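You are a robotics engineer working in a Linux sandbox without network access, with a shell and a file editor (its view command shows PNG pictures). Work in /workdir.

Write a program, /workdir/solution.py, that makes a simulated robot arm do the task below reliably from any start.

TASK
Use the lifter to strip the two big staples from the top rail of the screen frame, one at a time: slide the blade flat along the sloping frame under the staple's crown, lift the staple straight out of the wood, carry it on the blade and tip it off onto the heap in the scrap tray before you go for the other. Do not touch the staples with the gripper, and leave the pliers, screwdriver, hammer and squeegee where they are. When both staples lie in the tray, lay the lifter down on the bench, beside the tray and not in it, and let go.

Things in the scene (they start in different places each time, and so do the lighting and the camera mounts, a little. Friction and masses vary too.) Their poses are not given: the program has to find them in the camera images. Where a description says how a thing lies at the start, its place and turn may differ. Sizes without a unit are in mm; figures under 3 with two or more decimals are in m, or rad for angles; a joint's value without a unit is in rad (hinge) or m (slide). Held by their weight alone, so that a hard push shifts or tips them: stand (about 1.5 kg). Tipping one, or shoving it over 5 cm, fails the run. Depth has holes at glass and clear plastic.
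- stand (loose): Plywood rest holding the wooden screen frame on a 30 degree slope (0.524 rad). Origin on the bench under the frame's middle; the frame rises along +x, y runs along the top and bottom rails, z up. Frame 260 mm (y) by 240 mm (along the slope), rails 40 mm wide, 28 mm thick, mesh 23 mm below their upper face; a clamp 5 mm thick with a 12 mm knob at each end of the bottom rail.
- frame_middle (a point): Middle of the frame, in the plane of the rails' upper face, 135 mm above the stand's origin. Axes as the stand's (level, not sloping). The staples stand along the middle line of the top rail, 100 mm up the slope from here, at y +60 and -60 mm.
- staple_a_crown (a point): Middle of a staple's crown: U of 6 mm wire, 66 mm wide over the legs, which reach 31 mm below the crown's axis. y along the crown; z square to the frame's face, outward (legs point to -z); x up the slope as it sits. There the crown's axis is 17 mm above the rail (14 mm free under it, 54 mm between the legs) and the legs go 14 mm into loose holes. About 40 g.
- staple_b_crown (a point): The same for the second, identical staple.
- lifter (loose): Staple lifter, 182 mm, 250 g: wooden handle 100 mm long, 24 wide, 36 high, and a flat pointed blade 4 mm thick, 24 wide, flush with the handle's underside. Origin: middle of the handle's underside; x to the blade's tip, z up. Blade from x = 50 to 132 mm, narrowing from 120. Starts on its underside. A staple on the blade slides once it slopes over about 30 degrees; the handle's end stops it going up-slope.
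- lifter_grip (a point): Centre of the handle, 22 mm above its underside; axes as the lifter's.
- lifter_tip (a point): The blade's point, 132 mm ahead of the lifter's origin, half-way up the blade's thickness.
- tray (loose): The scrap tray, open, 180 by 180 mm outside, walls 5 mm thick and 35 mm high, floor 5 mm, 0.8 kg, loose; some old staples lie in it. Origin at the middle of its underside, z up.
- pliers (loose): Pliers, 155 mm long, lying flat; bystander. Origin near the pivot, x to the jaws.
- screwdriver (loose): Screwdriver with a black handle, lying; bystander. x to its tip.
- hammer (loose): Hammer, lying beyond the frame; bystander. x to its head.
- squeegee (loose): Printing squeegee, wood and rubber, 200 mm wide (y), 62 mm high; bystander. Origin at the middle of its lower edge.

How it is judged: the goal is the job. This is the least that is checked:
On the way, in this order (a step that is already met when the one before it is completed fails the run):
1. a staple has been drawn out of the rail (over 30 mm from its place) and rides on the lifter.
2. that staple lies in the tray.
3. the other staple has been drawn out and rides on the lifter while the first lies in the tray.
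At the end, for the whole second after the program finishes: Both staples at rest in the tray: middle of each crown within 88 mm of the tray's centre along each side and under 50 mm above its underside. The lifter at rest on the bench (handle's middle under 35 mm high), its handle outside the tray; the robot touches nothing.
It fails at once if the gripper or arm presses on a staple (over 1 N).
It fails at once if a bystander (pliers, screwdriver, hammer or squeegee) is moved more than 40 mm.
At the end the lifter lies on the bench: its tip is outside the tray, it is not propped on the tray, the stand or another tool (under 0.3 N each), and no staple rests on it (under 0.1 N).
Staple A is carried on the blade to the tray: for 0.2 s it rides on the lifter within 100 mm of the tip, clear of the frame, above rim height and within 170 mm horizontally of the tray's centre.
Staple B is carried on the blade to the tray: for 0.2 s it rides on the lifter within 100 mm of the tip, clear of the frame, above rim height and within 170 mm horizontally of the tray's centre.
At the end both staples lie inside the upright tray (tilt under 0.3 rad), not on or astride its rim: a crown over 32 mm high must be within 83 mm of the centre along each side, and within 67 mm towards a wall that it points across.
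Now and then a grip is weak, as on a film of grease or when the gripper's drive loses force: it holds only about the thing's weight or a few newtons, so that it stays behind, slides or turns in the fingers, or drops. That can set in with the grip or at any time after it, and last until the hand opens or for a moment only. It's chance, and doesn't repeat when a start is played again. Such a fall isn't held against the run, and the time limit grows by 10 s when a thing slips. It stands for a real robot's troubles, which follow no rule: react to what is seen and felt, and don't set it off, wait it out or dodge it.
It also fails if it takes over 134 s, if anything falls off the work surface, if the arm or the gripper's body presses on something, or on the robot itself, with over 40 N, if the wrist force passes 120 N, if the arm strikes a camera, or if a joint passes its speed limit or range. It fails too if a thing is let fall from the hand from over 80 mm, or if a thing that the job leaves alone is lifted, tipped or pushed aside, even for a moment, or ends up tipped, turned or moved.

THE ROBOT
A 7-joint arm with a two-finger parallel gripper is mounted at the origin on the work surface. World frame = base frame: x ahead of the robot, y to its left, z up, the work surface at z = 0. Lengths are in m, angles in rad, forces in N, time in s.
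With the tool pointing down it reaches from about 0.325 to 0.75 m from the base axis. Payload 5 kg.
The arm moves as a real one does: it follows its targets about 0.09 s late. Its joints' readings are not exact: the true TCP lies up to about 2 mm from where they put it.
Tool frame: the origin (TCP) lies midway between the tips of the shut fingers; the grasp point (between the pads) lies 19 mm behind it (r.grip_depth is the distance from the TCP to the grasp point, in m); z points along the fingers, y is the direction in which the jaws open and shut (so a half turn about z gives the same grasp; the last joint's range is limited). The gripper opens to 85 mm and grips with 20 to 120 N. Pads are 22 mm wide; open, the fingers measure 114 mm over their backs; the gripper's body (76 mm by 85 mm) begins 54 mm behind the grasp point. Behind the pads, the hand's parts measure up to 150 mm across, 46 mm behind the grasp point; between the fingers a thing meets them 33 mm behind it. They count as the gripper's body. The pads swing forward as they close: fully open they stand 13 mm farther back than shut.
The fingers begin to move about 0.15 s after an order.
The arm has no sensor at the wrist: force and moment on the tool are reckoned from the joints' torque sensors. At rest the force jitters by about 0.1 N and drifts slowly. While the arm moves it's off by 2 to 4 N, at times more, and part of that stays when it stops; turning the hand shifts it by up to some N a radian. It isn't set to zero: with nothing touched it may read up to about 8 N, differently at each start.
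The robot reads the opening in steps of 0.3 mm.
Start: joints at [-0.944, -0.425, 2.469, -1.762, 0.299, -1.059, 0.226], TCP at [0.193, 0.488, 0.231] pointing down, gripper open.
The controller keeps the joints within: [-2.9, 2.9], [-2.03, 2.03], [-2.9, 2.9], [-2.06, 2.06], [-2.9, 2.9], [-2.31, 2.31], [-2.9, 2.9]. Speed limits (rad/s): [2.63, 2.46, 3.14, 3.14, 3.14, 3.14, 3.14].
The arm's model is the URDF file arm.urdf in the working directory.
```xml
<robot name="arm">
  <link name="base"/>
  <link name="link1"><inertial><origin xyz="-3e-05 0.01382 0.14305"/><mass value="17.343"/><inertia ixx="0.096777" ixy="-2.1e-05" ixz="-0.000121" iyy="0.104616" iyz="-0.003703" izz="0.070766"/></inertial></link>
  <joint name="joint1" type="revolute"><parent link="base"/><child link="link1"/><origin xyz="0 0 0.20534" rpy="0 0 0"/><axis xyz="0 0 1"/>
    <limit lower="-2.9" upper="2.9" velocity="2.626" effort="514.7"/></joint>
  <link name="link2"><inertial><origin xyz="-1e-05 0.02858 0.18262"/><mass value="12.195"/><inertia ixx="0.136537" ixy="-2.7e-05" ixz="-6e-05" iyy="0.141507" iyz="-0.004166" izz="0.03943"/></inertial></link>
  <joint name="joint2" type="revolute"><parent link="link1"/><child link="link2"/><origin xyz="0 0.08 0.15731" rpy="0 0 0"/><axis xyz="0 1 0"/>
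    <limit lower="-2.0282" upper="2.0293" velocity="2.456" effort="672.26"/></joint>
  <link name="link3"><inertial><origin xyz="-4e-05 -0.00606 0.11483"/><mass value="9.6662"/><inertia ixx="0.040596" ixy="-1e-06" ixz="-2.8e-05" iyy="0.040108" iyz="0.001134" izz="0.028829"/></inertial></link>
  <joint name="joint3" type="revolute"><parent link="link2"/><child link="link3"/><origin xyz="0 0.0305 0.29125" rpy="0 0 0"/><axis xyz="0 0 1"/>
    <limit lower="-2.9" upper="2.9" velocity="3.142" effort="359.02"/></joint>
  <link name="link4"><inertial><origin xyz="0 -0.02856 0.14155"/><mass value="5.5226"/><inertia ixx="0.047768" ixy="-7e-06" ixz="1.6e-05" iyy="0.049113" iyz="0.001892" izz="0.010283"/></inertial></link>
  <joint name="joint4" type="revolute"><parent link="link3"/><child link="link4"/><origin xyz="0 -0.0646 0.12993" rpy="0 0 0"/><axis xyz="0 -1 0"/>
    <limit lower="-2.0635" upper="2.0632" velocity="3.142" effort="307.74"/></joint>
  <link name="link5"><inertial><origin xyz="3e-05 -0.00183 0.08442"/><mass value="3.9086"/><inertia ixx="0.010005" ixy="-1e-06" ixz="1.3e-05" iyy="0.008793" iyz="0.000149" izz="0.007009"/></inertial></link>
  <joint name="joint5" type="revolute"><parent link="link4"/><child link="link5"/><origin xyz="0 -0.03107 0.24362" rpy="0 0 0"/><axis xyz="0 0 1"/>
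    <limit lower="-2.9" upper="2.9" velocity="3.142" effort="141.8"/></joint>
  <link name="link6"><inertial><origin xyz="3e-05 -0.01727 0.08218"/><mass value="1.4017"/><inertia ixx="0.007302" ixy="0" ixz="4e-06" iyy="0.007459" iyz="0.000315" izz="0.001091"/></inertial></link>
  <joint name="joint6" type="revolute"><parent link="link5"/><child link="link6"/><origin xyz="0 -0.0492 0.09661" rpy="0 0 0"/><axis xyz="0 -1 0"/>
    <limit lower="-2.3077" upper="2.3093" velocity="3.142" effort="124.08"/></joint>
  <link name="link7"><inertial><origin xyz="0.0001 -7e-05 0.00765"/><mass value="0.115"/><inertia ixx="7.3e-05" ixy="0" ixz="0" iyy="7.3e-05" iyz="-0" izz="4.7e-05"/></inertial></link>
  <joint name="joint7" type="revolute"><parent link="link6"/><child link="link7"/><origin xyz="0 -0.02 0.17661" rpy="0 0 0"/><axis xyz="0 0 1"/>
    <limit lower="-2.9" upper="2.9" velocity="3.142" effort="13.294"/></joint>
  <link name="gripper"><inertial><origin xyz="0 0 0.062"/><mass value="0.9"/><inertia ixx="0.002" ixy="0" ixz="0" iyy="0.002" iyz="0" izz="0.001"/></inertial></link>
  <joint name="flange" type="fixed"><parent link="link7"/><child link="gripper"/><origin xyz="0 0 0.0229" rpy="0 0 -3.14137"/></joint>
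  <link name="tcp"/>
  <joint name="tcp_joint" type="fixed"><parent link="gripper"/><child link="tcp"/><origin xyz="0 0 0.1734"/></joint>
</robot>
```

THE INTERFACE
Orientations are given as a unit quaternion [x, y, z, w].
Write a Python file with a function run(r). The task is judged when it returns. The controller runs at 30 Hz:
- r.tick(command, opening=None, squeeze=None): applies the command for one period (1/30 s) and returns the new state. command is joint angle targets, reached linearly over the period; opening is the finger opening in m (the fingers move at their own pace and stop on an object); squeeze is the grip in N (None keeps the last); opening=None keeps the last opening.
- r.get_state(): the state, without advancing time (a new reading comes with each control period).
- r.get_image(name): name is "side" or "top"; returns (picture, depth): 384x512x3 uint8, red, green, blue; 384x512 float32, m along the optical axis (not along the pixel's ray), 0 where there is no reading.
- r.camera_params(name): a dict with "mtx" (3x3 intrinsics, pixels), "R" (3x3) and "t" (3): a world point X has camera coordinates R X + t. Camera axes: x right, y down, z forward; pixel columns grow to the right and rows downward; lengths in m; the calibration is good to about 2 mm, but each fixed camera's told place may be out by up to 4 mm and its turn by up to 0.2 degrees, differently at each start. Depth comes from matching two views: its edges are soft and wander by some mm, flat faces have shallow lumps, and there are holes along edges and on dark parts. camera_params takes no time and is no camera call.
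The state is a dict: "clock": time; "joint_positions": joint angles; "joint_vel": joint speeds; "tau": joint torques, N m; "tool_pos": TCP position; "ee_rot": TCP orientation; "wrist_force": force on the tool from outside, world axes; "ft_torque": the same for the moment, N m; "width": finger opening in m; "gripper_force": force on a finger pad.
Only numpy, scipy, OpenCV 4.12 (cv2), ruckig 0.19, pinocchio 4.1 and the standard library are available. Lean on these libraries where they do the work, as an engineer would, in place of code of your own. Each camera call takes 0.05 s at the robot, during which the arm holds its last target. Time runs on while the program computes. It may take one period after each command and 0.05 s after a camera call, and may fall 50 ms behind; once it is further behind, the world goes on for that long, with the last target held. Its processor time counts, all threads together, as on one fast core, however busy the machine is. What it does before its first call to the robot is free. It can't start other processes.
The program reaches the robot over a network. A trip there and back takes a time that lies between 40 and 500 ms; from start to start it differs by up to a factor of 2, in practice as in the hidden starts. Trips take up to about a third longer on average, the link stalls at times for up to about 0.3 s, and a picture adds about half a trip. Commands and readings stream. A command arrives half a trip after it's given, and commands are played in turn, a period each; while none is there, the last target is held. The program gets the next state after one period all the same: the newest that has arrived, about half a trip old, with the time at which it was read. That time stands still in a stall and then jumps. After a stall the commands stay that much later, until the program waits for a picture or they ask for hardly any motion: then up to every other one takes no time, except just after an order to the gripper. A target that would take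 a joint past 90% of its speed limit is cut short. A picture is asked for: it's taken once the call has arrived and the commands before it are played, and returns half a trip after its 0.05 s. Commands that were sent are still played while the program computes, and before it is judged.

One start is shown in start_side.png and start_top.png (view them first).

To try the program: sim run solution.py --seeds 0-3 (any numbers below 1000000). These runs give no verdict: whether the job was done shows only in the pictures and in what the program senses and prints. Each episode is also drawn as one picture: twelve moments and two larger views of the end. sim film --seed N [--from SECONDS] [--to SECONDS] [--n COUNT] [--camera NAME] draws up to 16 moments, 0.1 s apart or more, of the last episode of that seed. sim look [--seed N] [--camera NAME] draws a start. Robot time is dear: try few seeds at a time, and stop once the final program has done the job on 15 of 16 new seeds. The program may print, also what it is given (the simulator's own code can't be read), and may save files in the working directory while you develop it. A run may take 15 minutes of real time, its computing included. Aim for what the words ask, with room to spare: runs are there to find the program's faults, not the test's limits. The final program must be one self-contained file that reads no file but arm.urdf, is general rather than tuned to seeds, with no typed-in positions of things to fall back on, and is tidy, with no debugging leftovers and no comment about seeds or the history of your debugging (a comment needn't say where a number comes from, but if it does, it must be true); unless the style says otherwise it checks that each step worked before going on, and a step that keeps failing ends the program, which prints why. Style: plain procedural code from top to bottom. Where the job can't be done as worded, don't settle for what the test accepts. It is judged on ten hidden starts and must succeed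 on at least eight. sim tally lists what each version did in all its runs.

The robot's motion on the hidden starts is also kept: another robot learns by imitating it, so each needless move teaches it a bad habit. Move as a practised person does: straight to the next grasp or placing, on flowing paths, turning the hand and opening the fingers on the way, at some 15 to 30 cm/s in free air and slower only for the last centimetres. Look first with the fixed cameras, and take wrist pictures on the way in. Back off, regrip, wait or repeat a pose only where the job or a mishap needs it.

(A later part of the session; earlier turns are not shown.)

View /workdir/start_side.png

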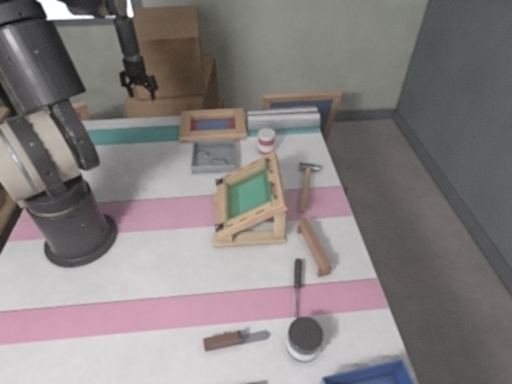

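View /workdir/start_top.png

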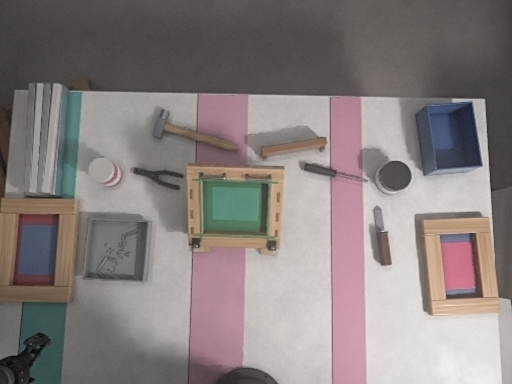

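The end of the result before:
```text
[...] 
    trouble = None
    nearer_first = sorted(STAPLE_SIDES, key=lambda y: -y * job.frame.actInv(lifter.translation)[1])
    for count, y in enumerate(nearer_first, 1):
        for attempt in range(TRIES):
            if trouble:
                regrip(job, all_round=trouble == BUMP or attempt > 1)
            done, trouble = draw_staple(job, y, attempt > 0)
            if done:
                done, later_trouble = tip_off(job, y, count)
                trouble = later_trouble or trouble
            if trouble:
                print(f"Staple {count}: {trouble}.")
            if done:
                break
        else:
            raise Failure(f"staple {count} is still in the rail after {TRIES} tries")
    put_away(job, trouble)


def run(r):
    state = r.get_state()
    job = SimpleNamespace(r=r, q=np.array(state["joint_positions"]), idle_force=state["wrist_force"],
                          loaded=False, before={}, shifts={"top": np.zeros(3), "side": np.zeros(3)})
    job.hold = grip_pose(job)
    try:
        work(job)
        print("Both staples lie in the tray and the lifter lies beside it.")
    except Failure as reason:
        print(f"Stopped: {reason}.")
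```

```bash
cd /workdir && cat solution.py
```

```bash
cd /workdir && sim tally; ls
```

```text
"""Strip two staples from a screen frame with a lifter and tip them into the scrap tray.

Poses are pinocchio SE3 transforms. Moves are planned for the lifter; job.hold is the tool's pose
in the lifter's frame. Steps that can go wrong return a word for the trouble, or None.
"""
from collections import namedtuple
from itertools import combinations, product
from types import SimpleNamespace

import cv2
import numpy as np
import pinocchio as pin
from scipy.interpolate import BSpline
from scipy.optimize import least_squares

cv2.setNumThreads(1)

# The things, in m and rad.
SLOPE = 0.524
FRAME_HEIGHT = 0.135
STAPLE_UP = 0.100
STAPLE_SIDES = (0.060, -0.060)
CROWN_HEIGHT = 0.017
HANDLE_HEIGHT = 0.036
HANDLE_WIDTH = 0.024
WOOD_ENDS = (-0.050, 0.043)  # a grey ferrule covers the rest of the handle
TIP = 0.132
BLADE_THICKNESS = 0.004
TRAY_HALF = 0.090

# The arm. It works with the elbow swung out to the left, which lets the hand come close enough
# to the base for the slope and far enough out for the tray.
PERIOD = 1 / 30
MODEL = pin.buildModelFromUrdf("arm.urdf")
DATA = MODEL.createData()
TCP = MODEL.getFrameId("tcp")
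JOINT_RANGE = np.array([2.9, 2.03, 2.9, 2.06, 2.9, 2.31, 2.9])
JOINT_SPEED = 0.5 * MODEL.velocityLimit
JOINT_ACCEL = 1.8
WORK_POSTURE = np.array([0.6, 1.0, -0.95, -1.7, 1.2, -1.0, -0.8])
FREE_JOINTS = [0, 1, 3, 4, 5, 6]

# The way of working.
FAST, MEDIUM, SLOW = 0.27, 0.15, 0.07
TURN_SPEED = 1.1
OPENING = 0.055
EASED = HANDLE_WIDTH - 0.0006  # the opening at which the pads press with some 30 N
LIGHT_SQUEEZE, FIRM, SQUEEZE = 20.0, 65.0, 100.0
GRIP_AHEAD, GRIP_HEIGHT, GRIP_LEAN = 0.015, 0.026, 0.08  # near the lifter's point of balance
SKIM = 0.0046  # midway in the blade's room between the rail and the crown
BLADE_DIP = 0.03  # keeps the handle's end off the bottom rail
TIP_PITCH = -0.80
TRIES = 4
DROP, BUMP, MISS = "the lifter dropped", "the lifter bumped into something", "the blade missed the staple"

View = namedtuple("View", "rgb points mtx rot origin")


class Failure(Exception):
    """A step that can't be completed."""


# ---------------------------------------------------------------- geometry

def pose(x=0.0, y=0.0, z=0.0, yaw=0.0, pitch=0.0, roll=0.0):
    """A rigid transform; a positive pitch raises the x axis."""
    return pin.SE3(pin.rpy.rpyToMatrix(roll, -pitch, yaw), np.array([x, y, z], float))


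def place(frame, points):
    return np.asarray(points, float) @ frame.rotation.T + frame.translation


def heading(frame):
    return np.arctan2(frame.rotation[1, 0], frame.rotation[0, 0])


def wrap(angle):
    return (angle + np.pi) % (2 * np.pi) - np.pi


def above(frame, height):
    """The point straight above a frame's origin."""
    return frame.translation + [0, 0, height]


def raised(frame, height):
    return pin.SE3(frame.rotation, above(frame, height))


def grid(xs, ys, zs):
    return np.stack(np.meshgrid(xs, ys, zs, indexing="ij"), -1).reshape(-1, 3)


# ---------------------------------------------------------------- pictures

def look(job, name):
    """Take a picture; its depth is scaled so that the bench lies at z = 0."""
    rgb, depth = job.r.get_image(name)
    params = job.r.camera_params(name)
    mtx, rot = params["mtx"], params["R"]
    origin = job.shifts[name] - rot.T @ params["t"]
    rows, cols = np.indices(depth.shape, dtype=np.float32)
    rays = np.dstack([cols, rows, np.ones_like(rows)]) @ (np.linalg.inv(mtx).T @ rot).astype(np.float32)
    rays *= np.where(depth > 0, depth, np.nan)[..., None]
    drop = -rays[::4, ::4, 2]
    scale = origin[2] / np.median(drop[abs(drop - origin[2]) < 0.02])
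    return View(rgb.astype(np.float32), rays * np.float32(scale) + origin.astype(np.float32), mtx, rot, origin)


def project(view, points):
    seen = (points - view.origin) @ (view.mtx @ view.rot).T
    return seen[..., :2] / seen[..., 2:]


def sample(image, pixels):
    """Bilinear values of an image at an array of pixel positions."""
    table = pixels.reshape(len(pixels), -1, 2).astype(np.float32)
    values = cv2.remap(image, table, None, cv2.INTER_LINEAR, borderMode=cv2.BORDER_REPLICATE)
    return values.reshape(pixels.shape[:-1] + image.shape[2:])


def warmth(rgb):
    """High on wood, about zero on the bench and on metal, negative on the mesh."""
    return (rgb[..., 0] - rgb[..., 2]) / (rgb[..., 0] + rgb[..., 2] + 10)


def steel(view, before):
    """1 where bare metal has come to cover a coloured background, 0 where that still shows."""
    now, then = [(rgb[..., ::2] - rgb[..., 1:2]) / (rgb.sum(axis=-1, keepdims=True) + 15)
                 for rgb in (view.rgb, before.rgb)]
    power = (then * then).sum(axis=-1)
    return np.clip((power - (now * then).sum(axis=-1)) / (power + 0.025 ** 2), 0, 1)


def brightening(view, before):
    return np.log((view.rgb.sum(axis=-1) + 30) / (before.rgb.sum(axis=-1) + 30))


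def silhouette(view, frame, ends, half_width, height):
    """The pixels covered by a box that stands on a frame's x axis."""
    corners = project(view, place(frame, grid(ends, [-half_width, half_width], [0, height])))
    mask = np.zeros(view.rgb.shape[:2], np.uint8)
    return cv2.fillConvexPoly(mask, cv2.convexHull(corners.astype(np.int32)), 1) > 0


def blobs(view, mask, least):
    """World points and colours of each connected patch of a mask."""
    count, labels, stats, _ = cv2.connectedComponentsWithStats(mask.astype(np.uint8))
    patches = [labels == i for i in range(1, count) if stats[i, cv2.CC_STAT_AREA] >= least]
    return [(view.points[patch], view.rgb[patch]) for patch in patches]


def footprint(points):
    """Centre, length, width and direction of the smallest rectangle round the points."""
    centre, (length, width), degrees = cv2.minAreaRect(points[:, :2].astype(np.float32))
    if length < width:
        length, width, degrees = width, length, degrees + 90
    return np.array(centre), length, width, np.radians(degrees)


def outline(box, frame, view):
    """The edges of a box that bound its silhouette."""
    eye = frame.actInv(view.origin)
    facing = [(eye[k] < box[k][0], eye[k] > box[k][1]) for k in range(3)]
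    edges = []
    for (i, j), (a, b) in product(combinations(range(3), 2), product((0, 1), repeat=2)):
        if facing[i][a] != facing[j][b]:
            ends = np.array(box).T
            ends[:, i], ends[:, j] = box[i][a], box[j][b]
            edges.append(ends)
    return edges


def edge_marks(view, image, frame, edges, inside, reach):
    """Where the image falls off most steeply, going outwards across each model edge."""
    points, along = [], []
    for start, end in edges:
        count = max(2, int(np.linalg.norm(end - start) / 0.007))
        points.append(start + np.linspace(0, 1, count + 2)[1:-1, None] * (end - start))
        along.append(np.tile(end - start, (count, 1)))
    points, along = np.vstack(points), np.vstack(along)
    pixels = project(view, place(frame, points))
    tangent = project(view, place(frame, points + 0.01 * along)) - pixels
    normal = tangent[:, ::-1] * [1, -1] / np.linalg.norm(tangent, axis=1, keepdims=True)
    normal *= np.sign(np.sum(normal * (pixels - project(view, place(frame, inside))), axis=1))[:, None]
    steps = np.arange(-reach - 1, reach + 1.01, 0.25)
    profile = sample(image, pixels[:, None] + steps[:, None] * normal[:, None])
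    fall = profile[:, :-8] - profile[:, 8:]
    strength = fall.max(axis=1)
    peak = np.maximum(fall - 0.7 * strength[:, None], 0) + 1e-9
    shift = peak @ steps[4:-4] / peak.sum(axis=1)
    return points, pixels + shift[:, None] * normal, normal, np.clip(strength / 0.15, 0, 1)


def fit_edges(make_pose, guess, spread, view, find_marks, reaches=(4, 2.5, 2)):
    """Refine pose parameters until the model's edges lie on those in the picture."""
    guess = params = np.array(guess, float)
    for reach in reaches:
        points, target, normal, weight = find_marks(view, make_pose(params), reach)

        def misfit(trial):
            gaps = np.sum((project(view, place(make_pose(trial), points)) - target) * normal, axis=1)
            return np.r_[weight * gaps, (trial - guess) / spread]

        params = least_squares(misfit, params, loss="cauchy", f_scale=0.6, x_scale=spread, max_nfev=8).x
    return params


# ---------------------------------------------------------------- finding things

def frame_pose(params):
    """The plane of the rails: x up the slope, z out of the frame's face."""
    return pose(params[0], params[1], FRAME_HEIGHT, params[2], SLOPE)


def frame_marks(view, frame, reach):
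    """The frame's outline and the edges where its rails give way to the mesh."""
    wood = warmth(view.rgb)
    box = ((-0.120, 0.120), (-0.130, 0.130), (-0.028, 0.0))
    outer = edge_marks(view, wood, frame, outline(box, frame, view), np.zeros(3), reach)
    eye = frame.actInv(view.origin)
    window = []
    for axis, sign in product((0, 1), (-1, 1)):
        ends = np.array([[-0.055, -0.060, 0.0], [0.055, 0.060, 0.0]])
        ends[:, axis] = sign * (0.080, 0.090)[axis]
        ends[:, 2] = -0.023 if sign * (eye[axis] - ends[0, axis]) < 0 else 0.0
        window.append(ends)
    inner = edge_marks(view, -wood, frame, window, np.zeros(3), reach)
    return [np.concatenate(pair) for pair in zip(outer, inner)]


def find_frame(top, side):
    """The frame's pose, and for each camera the shift that makes it agree with that pose."""
    height = top.points[..., 2]
    for points, colours in blobs(top, (height > 0.068) & (height < 0.22), 3000):
        centre, length, width, _ = footprint(points)
        if 0.23 < length < 0.33 and width > 0.18 and np.mean(colours[:, 1] > colours[:, 0]) > 0.15:
            break
    else:
        raise Failure("the screen frame is not in sight")
    rise = np.linalg.lstsq(np.c_[points[:, :2], np.ones(len(points))], points[:, 2], rcond=None)[0]
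    yaw = np.arctan2(rise[1], rise[0])
    # The top rail's end face shows from above, which puts the patch's middle too far up the slope.
    guess = place(pose(*centre, 0, yaw), [-0.015, 0, 0])[:2]
    spread = np.array([0.02, 0.02, 0.1])
    by_top = fit_edges(frame_pose, [*guess, yaw], spread, top, frame_marks, (6, 4, 2.5, 2))
    by_side = fit_edges(frame_pose, by_top, spread, side, frame_marks)
    if np.any(abs(by_top - by_side) > [0.02, 0.025, 0.07]):
        raise Failure("the cameras disagree about the screen frame")
    both = by_top + np.array([0.5, 0.3, 0.3]) * (by_side - by_top)
    return frame_pose(both), {"top": np.r_[(both - by_top)[:2], 0], "side": np.r_[(both - by_side)[:2], 0]}


def find_tray(top):
    """The tray's pose: the best fit of a square of thin, low, grey walls to a map of heights."""
    cell = 0.004
    xs, ys = np.arange(0.1, 0.9, cell), np.arange(-0.7, 0.7, cell)
    pixels = project(top, grid(xs, ys, [0.02]).reshape(len(xs), len(ys), 3))
    height = np.nan_to_num(sample(top.points[..., 2], pixels))
    walls = np.clip(height, 0, 0.025) * ((height < 0.05) & (abs(warmth(sample(top.rgb, pixels))) < 0.1))
    ticks = np.arange(-40, 41) * cell
    fits = []
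    for yaw in np.arange(-np.pi / 4, np.pi / 4, 0.06):
        square = abs(place(pose(yaw=-yaw), grid(ticks, ticks, [0]))).max(axis=1).reshape(len(ticks), -1)
        gap = abs(square - (TRAY_HALF - 0.0025))
        on, beside = gap < 0.006, (gap > 0.014) & (gap < 0.026)
        response = cv2.filter2D(walls, -1, np.float32(on / on.sum() - beside / beside.sum()))
        row, col = np.unravel_index(response.argmax(), response.shape)
        fits.append((response.max(), xs[row], ys[col], yaw))
    score, x, y, yaw = max(fits)
    if score < 0.007:
        raise Failure("the tray is not in sight")
    return pose(x, y, 0, yaw)


def tray_gap(tray, points):
    """How far points lie outside the tray, seen from above."""
    return np.linalg.norm(np.maximum(abs(place(tray.inverse(), points)[..., :2]) - TRAY_HALF, 0), axis=-1)


def wood_marks(view, frame, reach):
    """The outline of the handle's wooden part, whose middle is the frame's origin."""
    half = (WOOD_ENDS[1] - WOOD_ENDS[0]) / 2
    box = ((-half, half), (-HANDLE_WIDTH / 2, HANDLE_WIDTH / 2), (0.0, HANDLE_HEIGHT))
    return edge_marks(view, warmth(view.rgb), frame, outline(box, frame, view), np.mean(box, axis=1), reach)


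def blade_contrast(view, lifter):
    """How clearly a strip stands out from both its sides where the blade should be."""
    xs = np.linspace(0.062, 0.118, 12)
    bands = [sample(view.rgb, project(view, place(lifter, grid(xs, ys, [BLADE_THICKNESS])))).mean(axis=0)
             for ys in ([-0.006, 0.0, 0.006], [-0.021], [0.021])]
    return min(np.linalg.norm(np.log((bands[0] + 5) / (beside + 5))) for beside in bands[1:])


def find_lifter(job, top, side, rise):
    """The lifter's pose, taking its upper face for its top, and whether it lies on the bench.

    rise is an image of heights above whatever else is known to be there. None if it isn't seen.
    """
    handles = []
    for points, colours in blobs(top, rise > 0.015, 100):
        _, length, width, _ = footprint(points)
        middle = np.median(points[:, 2])
        brown = np.median(warmth(colours[points[:, 2] >= middle]))
        if 0.075 < length < 0.14 and 0.015 < width < 0.065 and middle < 0.24 and brown > 0.065:
            handles.append((brown, points))
    if not handles:
        return None
    _, points = max(handles, key=lambda handle: handle[0])
    centre, length, _, yaw = footprint(points)
    local = place(pose(*centre, 0, yaw).inverse(), points)
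    ridge = local[(abs(local[:, 0]) < 0.38 * length) & (abs(local[:, 1]) < 0.007)]
    climb, level = np.polyfit(ridge[:, 0], ridge[:, 2], 1)
    on_bench = level < 0.044 and abs(climb) < 0.22 and tray_gap(job.tray, points).min() > 0
    if on_bench:
        def lying(params):
            return pose(params[0], params[1], 0, params[2])
        wood = lying(fit_edges(lying, [*centre, yaw], np.array([0.01, 0.01, 0.1]), top, wood_marks))
    else:
        face = pose(*centre, level, yaw, np.arctan(climb))
        if abs(job.frame.actInv(face.translation)[:2]).max() < 0.12:
            normal = face.rotation.T @ job.frame.rotation[:, 2]
            face = face * pose(roll=np.arctan2(-normal[1], normal[2]))
        wood = face * pose(z=-HANDLE_HEIGHT)
    ends = [wood * pose(yaw=turn) * pose(-np.mean(WOOD_ENDS)) for turn in (0, np.pi)]
    return max(ends, key=lambda end: blade_contrast(top, end) + blade_contrast(side, end)), on_bench


def survey(job, top, side):
    """Find the frame and the tray, and keep the pictures to compare later ones with."""
    job.frame, shifts = find_frame(top, side)
    for name, view in (("top", top), ("side", side)):
        job.shifts[name] = job.shifts[name] + shifts[name]
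        job.before[name] = view._replace(origin=view.origin + shifts[name],
                                         points=view.points + shifts[name].astype(np.float32))
    job.tray = find_tray(job.before["top"])


def forget_lifter(job, lifter):
    """Paint bare bench over the lifter in the kept top picture."""
< truncated lines 343-602 >
...rn pose(ahead, 0, height, pitch=-lean) * pose(yaw=turn, roll=np.pi) * pose(z=job.r.grip_depth)


def hand_fits(top, tool):
    """Whether the arm reaches a tool pose with nothing in the way of the open hand."""
    x, y, z = place(tool.inverse(), top.points[top.points[..., 2] > 0.014]).T
    fingers = (z < 0) & (z > -0.05) & (abs(x) < 0.015) & (abs(y) > 0.028) & (abs(y) < 0.046)
    body = (z < -0.048) & (z > -0.25) & (abs(x) < 0.043) & (abs(y) < np.where(z > -0.12, 0.079, 0.05))
    return np.sum(fingers | body) < 8 and reach_margin(tool) > 0.06


def grasp(job, lifter):
    """Go to the lifter, opening on the way, and close the hand on it."""
    over, near = lifter * pose(z=0.08), lifter * pose(z=0.02)
    legs = [(curve(over, near), MEDIUM), (curve(near, lifter), SLOW)]
    if swing_to(job, over, 0, legs, opening=OPENING, bump=15.0):
        return False
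    if close_hand(job):
        return True
    if not job.loaded and job.r.get_state()["width"] > 0.6 * HANDLE_WIDTH:
        print("The grip is weak.")
        open_hand(job)
        return close_hand(job)
    return False


def free_spot(job, beside_tray):
    """The handiest clear place on the bench for the lifter."""
    top, start, cell = job.before["top"], here(job), 0.01
    xs, ys = np.arange(0.1, 0.85, cell), np.arange(-0.65, 0.65, cell)
    pixels = project(top, grid(xs, ys, [0]).reshape(len(xs), len(ys), 3))
    height = sample(cv2.medianBlur(np.nan_to_num(top.points[..., 2], nan=1.0), 5), pixels)
    light = sample(top.rgb, pixels).sum(axis=-1)
    taken = (abs(height) > 0.011) | (light < 0.35 * np.median(light))
    taken |= tray_gap(job.tray, grid(xs, ys, [0])).reshape(taken.shape) == 0
    low_room, high_room = [cell * cv2.distanceTransform((~mask).astype(np.uint8), cv2.DIST_L2, 5)
                           for mask in (taken, height > 0.06)]
    spots = grid(np.arange(0.2, 0.62, 0.015), np.arange(-0.5, 0.5, 0.015), np.arange(-1.6, 1.61, 0.2))
    spots = spots[np.hypot(spots[:, 0], spots[:, 1]) > 0.335]
    along = np.array([-0.05, -0.02, GRIP_AHEAD, 0.05, 0.09, TIP])
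    axis = spots[:, None, :2] + along[:, None] * np.c_[np.cos(spots[:, 2]), np.sin(spots[:, 2])][:, None]
    rows, cols = np.rint((axis - [xs[0], ys[0]]) / cell).astype(int).transpose(2, 0, 1)
    clear = np.all((low_room[rows, cols] > [0.045, 0.05, 0.06, 0.05, 0.045, 0.045])
                   & (high_room[rows, cols] > [0.07, 0.09, 0.12, 0.09, 0.08, 0.06]), axis=1)
    spots, axis = spots[clear], axis[clear]
    cost = np.linalg.norm(spots[:, :2] - start.translation[:2], axis=1)
    cost += 0.12 * abs(wrap(spots[:, 2] - heading(start)))
    if beside_tray:
        cost += 2 * tray_gap(job.tray, np.dstack([axis, np.zeros(axis.shape[:2])])).mean(axis=1)
    for x, y, yaw in spots[np.argsort(cost)[:600]]:
        spot = pose(x, y, 0, yaw)
        if all(reach_margin(raised(spot, up) * job.hold) > 0.12 for up in (0, 0.1)):
            return spot
    raise Failure("there is no free place on the bench for the lifter")


def let_go(job):
    """Open the hand at the end of a set-down; False if the lifter was lost on the way."""
    kept = job.loaded
    if kept and here(job).translation[2] > 0.065:
        raise Failure("something is in the way of laying the lifter down")
    open_hand(job)
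    return kept


def set_down(job, spot):
    """Carry the lifter to a spot, easing the grip so that it can give on the bench, and let go."""
    start = here(job)
    near, low, end = raised(spot, 0.06), raised(spot, 0.02), raised(spot, 0.003)
    move(job, [(curve(start, near, above(start, 0.02), above(near, 0.07)), FAST),
               (curve(near, low), MEDIUM), (curve(low, end), 0.7 * SLOW)], opening=EASED, bump=12.0)
    return let_go(job)


def set_down_slipped(job, spot):
    """Set down a lifter that may hang nose down, or low by most of the handle's height.

    It is held lightly and brought in backwards, so that the bench turns it level, and let go
    as high as it may hang low.
    """
    start = here(job)
    height, firm = start.translation[2], job.r.get_state()["gripper_force"] > FIRM
    far = min(1.0, np.linalg.norm((spot.translation - start.translation)[:2]) / 0.15)
    end = raised(spot, min(0.026, height))
    near = end * pose(0.06 * far, 0, max(0.085 * far, min(0.04, height - 0.026)))
    clear = raised(start, 0.07 * far)
    bends = above(clear, 0.05 * far), above(near, max(height, 0.12) * far)
    if not move(job, [(curve(start, clear), MEDIUM), (curve(clear, near, *bends), FAST)]):
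        move(job, [(curve(near, end), SLOW)], opening=EASED if firm else None, bump=25.0)
    return let_go(job)


def step_aside(job, bearing):
    """Take the hand out of the top camera's way."""
    target = pose(0.45 * np.cos(bearing), 0.45 * np.sin(bearing), 0.26, bearing / 2)
    swing_to(job, target, np.clip(0.2 - here(job).translation[2], 0.04, 0.1))


def look_for_lifter(job, all_round):
    """Step aside and find the lifter; all_round, from far enough to find the frame and tray anew."""
    x, y, _ = here(job).translation
    job.hold = grip_pose(job)
    for bearing in ([] if all_round or y > 0.1 else [np.arctan2(y, x) + 0.7]) + [1.3]:
        step_aside(job, bearing)
        top, side = look(job, "top"), look(job, "side")
        before = job.before["top"]
        rise = (top.points[..., 2] - before.points[..., 2]) * (brightening(top, before) < -0.15)
        found = find_lifter(job, top, side, rise)
        if found:
            if all_round and found[1]:
                survey(job, top, side)
                forget_lifter(job, found[0])
            return *found, top
    raise Failure("the lifter is lost from sight")


def shift_lifter(job, lifter, on_bench, top, beside_tray):
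    """Take the lifter from an awkward place, by any grip there is room for, to the open bench.

    Returns where it then lies, if that is certain.
    """
    for lean, ahead, turn in product((0, -0.35, 0.35, -0.7, 0.7), (0.0, -0.03, 0.025), (0, np.pi)):
        hold = grip_pose(job, ahead, GRIP_HEIGHT if on_bench else HANDLE_HEIGHT, lean, turn)
        if hand_fits(top, lifter * hold) and reach_margin(lifter * pose(z=0.08) * hold) > 0.06:
            break
    else:
        raise Failure("the lifter lies where the hand can't get at it")
    job.hold = hold
    upright = grasp(job, lifter)
    if not job.loaded:
        return None
    spot = free_spot(job, beside_tray)
    over, low, end = raised(spot, 0.1), raised(spot, 0.035), raised(spot, 0.004 if on_bench else 0.012)
    swing_to(job, over, 0.1, [(curve(over, low), MEDIUM), (curve(low, end), 0.7 * SLOW)], bump=20.0)
    return spot if let_go(job) and upright and on_bench else None


def fetch_lifter(job, all_round, sighting=None):
    """Take the lifter in the working grip, looking for it unless it has just been sighted."""
    for _ in range(TRIES):
        if not sighting:
            open_hand(job)
        lifter, on_bench, top = sighting or look_for_lifter(job, all_round)
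        sighting, job.hold = None, grip_pose(job)
        if not (on_bench and hand_fits(top, lifter * job.hold)):
            spot = shift_lifter(job, lifter, on_bench, top, False)
            sighting = None if spot is None else (spot, True, job.before["top"])
        elif grasp(job, lifter):
            return
        elif abs(job.r.get_state()["width"] - HANDLE_HEIGHT) < 0.004:
            open_hand(job)
            raise Failure("the lifter has fallen on its side, and the hand can't turn it upright")
    raise Failure("the lifter can't be gripped")


def regrip(job, all_round):
    """After trouble: set the lifter down and take it afresh, looking first if its place is in doubt."""
    fell_far = not job.loaded and here(job).translation[2] > 0.1
    if job.loaded:
        spot = free_spot(job, False)
        if set_down_slipped(job, spot) and not all_round:
            if not move(job, [(curve(here(job), spot), 0.5 * SLOW)], bump=12.0) and close_hand(job):
                return
    fetch_lifter(job, all_round or fell_far)


def put_away(job, trouble):
    """Lay the lifter down beside the tray, let go and see that it lies there."""
    spot = free_spot(job, True)
    if job.loaded and (set_down_slipped if trouble else set_down)(job, spot):
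        move(job, [(curve(here(job), raised(here(job), 0.08)), MEDIUM)])
        if not lifter_is_missing(look(job, "side"), spot):
            return
    for _ in range(TRIES):
        open_hand(job)
        lifter, on_bench, top = look_for_lifter(job, True)
        gaps = tray_gap(job.tray, place(lifter, grid([-0.05, 0.04, TIP], [0], [0])))
        if on_bench and 0.025 < gaps.min() < 0.1:
            return
        shift_lifter(job, lifter, on_bench, top, True)
    raise Failure("the lifter can't be laid down beside the tray")


# ---------------------------------------------------------------- stripping a staple

def blade_pose(job, along, y, height, dip=BLADE_DIP):
    """The lifter's pose with its tip at a place over the frame."""
    return job.frame * pose(along, y, height, pitch=-dip) * pose(-TIP)


def back_out(job):
    """Draw the blade back from under the crown, raising the handle clear of the bottom rail."""
    along, y, height = job.frame.actInv(place(here(job), [TIP, 0, 0]))
    height = min(height, SKIM + 0.002) if along > STAPLE_UP - 0.01 else height
    way = [here(job), blade_pose(job, along, y, height)]
    way += [blade_pose(job, min(along, limit), y, height + up, 0.2)
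            for limit, up in ((STAPLE_UP + 0.015, 0), (STAPLE_UP - 0.025, 0), (STAPLE_UP - 0.035, 0.03))]
    move(job, [(curve(a, b), SLOW) for a, b in zip(way, way[1:])])


def draw_staple(job, y, regripped):
    """Slide the blade under a staple and lift it out. Returns (whether it came out, trouble)."""
    start = here(job)
    hover = blade_pose(job, STAPLE_UP - 0.040, y, 0.015)
    near = hover * pose(z=0.02)
    rise = 0.06 + max(0.0, near.translation[2] - start.translation[2])
    legs = [(curve(start, near, above(start, rise), above(near, 0.11)), FAST), (curve(near, hover), SLOW)]
    trouble = move(job, legs, bump=12.0, on_weak="brake")
    if trouble:
        return False, trouble
    offset = blade_offset(job, look(job, "top"), hover)
    if offset is None or np.any(abs(offset) > [0.025, 0.018, 0.009 if regripped else 0.0065]):
        return False, "the lifter has shifted in the fingers"

    # The picture is about as exact as the arm is, so each gets its say on the blade's height.
    amend = pose(*(-offset * [1.0, 1.0, 0.6]))
    entry, under, free = [blade_pose(job, STAPLE_UP + past, y, SKIM + lift) * amend
                          for past, lift in ((-0.022, 0), (0.045, 0), (0.045, 0.03))]
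    out = raised(free, 0.035)
    legs = [(curve(hover, entry), SLOW), (curve(entry, under), SLOW),
            (curve(under, free), 0.7 * SLOW), (curve(free, out), MEDIUM)]
    trouble = move(job, legs, bump=8.0, on_weak="brake")
    if trouble and job.loaded:
        along, _, lifted = under.actInv(here(job).translation)
        if along < -0.008 or lifted < 0.005 or (trouble == BUMP and lifted < 0.015):
            back_out(job)
            return False, trouble
        via = free if lifted < 0.03 else out
        move(job, [(curve(here(job), via), 0.7 * SLOW), (curve(via, out), MEDIUM)])
    if not job.loaded:
        return False, DROP
    top = look(job, "top")
    if not staple_on_blade(job, top, out * pose(*offset)) and staple_in_rail(job, top, y):
        return False, MISS
    return True, trouble


def tipping_poses(job):
    """Level over the tray, then nose down at the heap, turned no more than the arm's reach asks."""
    for turn in sorted(np.arange(-1.5, 1.51, 0.1), key=abs):
        yaw = heading(job.frame) + turn
        tipped = pose(*job.tray.translation[:2], 0, yaw) * pose(-0.025, 0, 0.047, pitch=TIP_PITCH) * pose(-TIP)
        level = pose(*above(tipped, 0.015), yaw, -0.1)
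        if min(reach_margin(tipped * job.hold), reach_margin(level * job.hold)) > 0.2:
            return level, tipped
    raise Failure("the tray is out of reach")


def tip_off(job, y, count):
    """Carry the staple to the tray and tip it off. Returns (whether it lies there, trouble)."""
    start = here(job)
    level, tipped = tipping_poses(job)
    legs = [(curve(start, level, above(start, 0.05), above(level, 0.09)), FAST), (curve(level, tipped), MEDIUM)]
    trouble = move(job, legs, bump=12.0, on_weak="report")
    if trouble == BUMP and np.linalg.norm(here(job).translation - tipped.translation) > 0.03:
        start = here(job)
        level, tipped = raised(level, 0.04), raised(tipped, 0.04)
        move(job, [(curve(start, level, above(start, 0.1), above(level, 0.09)), MEDIUM),
                   (curve(level, tipped), MEDIUM)], bump=12.0)
    if job.loaded and any(staples_in_tray(job, name, look(job, name), here(job), count, least)
                          for name, least in (("side", 0.045), ("top", 0.1))):
        return True, trouble

    # In doubt, get a clear view of the rail and the tray.
    step_aside(job, 1.3)
    top = look(job, "top")
    if staple_in_rail(job, top, y):
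        return False, trouble or MISS
    if not staples_in_tray(job, "top", top, here(job), count, 0.045):
        raise Failure("a staple is neither in the rail nor in the tray, and the blade can't pick it up")
    return True, trouble


def work(job):
    survey(job, look(job, "top"), look(job, "side"))
    job.tray_views = {name: (view, 0) for name, view in job.before.items()}
    top = job.before["top"]
    found = find_lifter(job, top, job.before["side"], top.points[..., 2])
    if not found or not found[1]:
        raise Failure("no lifter lies on the bench")
    lifter = found[0]
    forget_lifter(job, lifter)
    fetch_lifter(job, False, (lifter, True, top))

    trouble = None
    nearer_first = sorted(STAPLE_SIDES, key=lambda y: -y * job.frame.actInv(lifter.translation)[1])
    for count, y in enumerate(nearer_first, 1):
        for attempt in range(TRIES):
            if trouble:
                regrip(job, all_round=trouble == BUMP or attempt > 1)
            done, trouble = draw_staple(job, y, attempt > 0)
            if done:
                done, later_trouble = tip_off(job, y, count)
                trouble = later_trouble or trouble
            if trouble:
                print(f"Staple {count}: {trouble}.")
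            if done:
                break
        else:
            raise Failure(f"staple {count} is still in the rail after {TRIES} tries")
    put_away(job, trouble)


def run(r):
    state = r.get_state()
    job = SimpleNamespace(r=r, q=np.array(state["joint_positions"]), idle_force=state["wrist_force"],
                          loaded=False, before={}, shifts={"top": np.zeros(3), "side": np.zeros(3)})
    job.hold = grip_pose(job)
    try:
        work(job)
        print("Both staples lie in the tray and the lifter lies beside it.")
    except Failure as reason:
        print(f"Stopped: {reason}.")
```

```text
versions 1-16: 103 runs
version 17, dev_h.py: 1 runs, on seeds 32; peak wrist force 38 N, highest fall 21 mm, largest shift of a thing to be left alone 9 mm
version 18, dev_g.py: 1 runs, on seeds 33; peak wrist force 35 N, highest fall 21 mm, largest shift of a thing to be left alone 2 mm
version 19, dev.py: 3 runs, on seeds 63-65; peak wrist force 34 N, highest fall 28 mm, largest shift of a thing to be left alone 5 mm
version 20, dev_b.py: 1 runs, on seeds 29; peak wrist force 32 N, highest fall 22 mm, largest shift of a thing to be left alone 4 mm
version 21, dev_c.py: 1 runs, on seeds 30; peak wrist force 101 N, highest fall 23 mm, largest shift of a thing to be left alone 2 mm
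version 22, dev_e.py: 1 runs, on seeds 34; peak wrist force 42 N, highest fall 49 mm, largest shift of a thing to be left alone 2 mm
version 23, dev_f.py: 1 runs, on seeds 35; peak wrist force 34 N, highest fall 23 mm, largest shift of a thing to be left alone 2 mm
version 24, dev_h.py: 1 runs, on seeds 36; peak wrist force 27 N, highest fall 93 mm, largest shift of a thing to be left alone 4 mm
version 25, dev.py: 1 runs, on seeds 63; peak wrist force 33 N, highest fall 30 mm, largest shift of a thing to be left alone 1 mm
version 26, dev_c.py: 1 runs, on seeds 30; peak wrist force 41 N, highest fall 22 mm, largest shift of a thing to be left alone 1 mm
version 27, dev_d.py: 1 runs, on seeds 37; peak wrist force 32 N, highest fall 52 mm, largest shift of a thing to be left alone 1 mm
version 28, dev.py: 1 runs, on seeds 34; peak wrist force 34 N, highest fall 14 mm, largest shift of a thing to be left alone 0 mm
The program as it stands hasn't run.
arm.urdf
d
debug.py
dev.py
dev_a.py
dev_b.py
dev_c.py
dev_d.py
dev_e.py
dev_f.py
dev_g.py
dev_h.py
e1.py
e2.py
e3.py
e4.py
grab.py
inj.txt
k.py
k2.py
k3.py
k4.py
mk1.py
mk2.py
mkinj.sh
o1.py
o10.py
o11.py
o12.py
o2.py
o3.py
o4.py
o5.py
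o6.py
o7.py
o8.py
o9.py
old1.py
part.py
pics
solution.py
start_side.png
start_top.png
t1.py
t2.py
t3.py
t4.py
t5.py
v.py
v2.py
v3.py
v4.py
wrap.py
x1.py
x2.py
```

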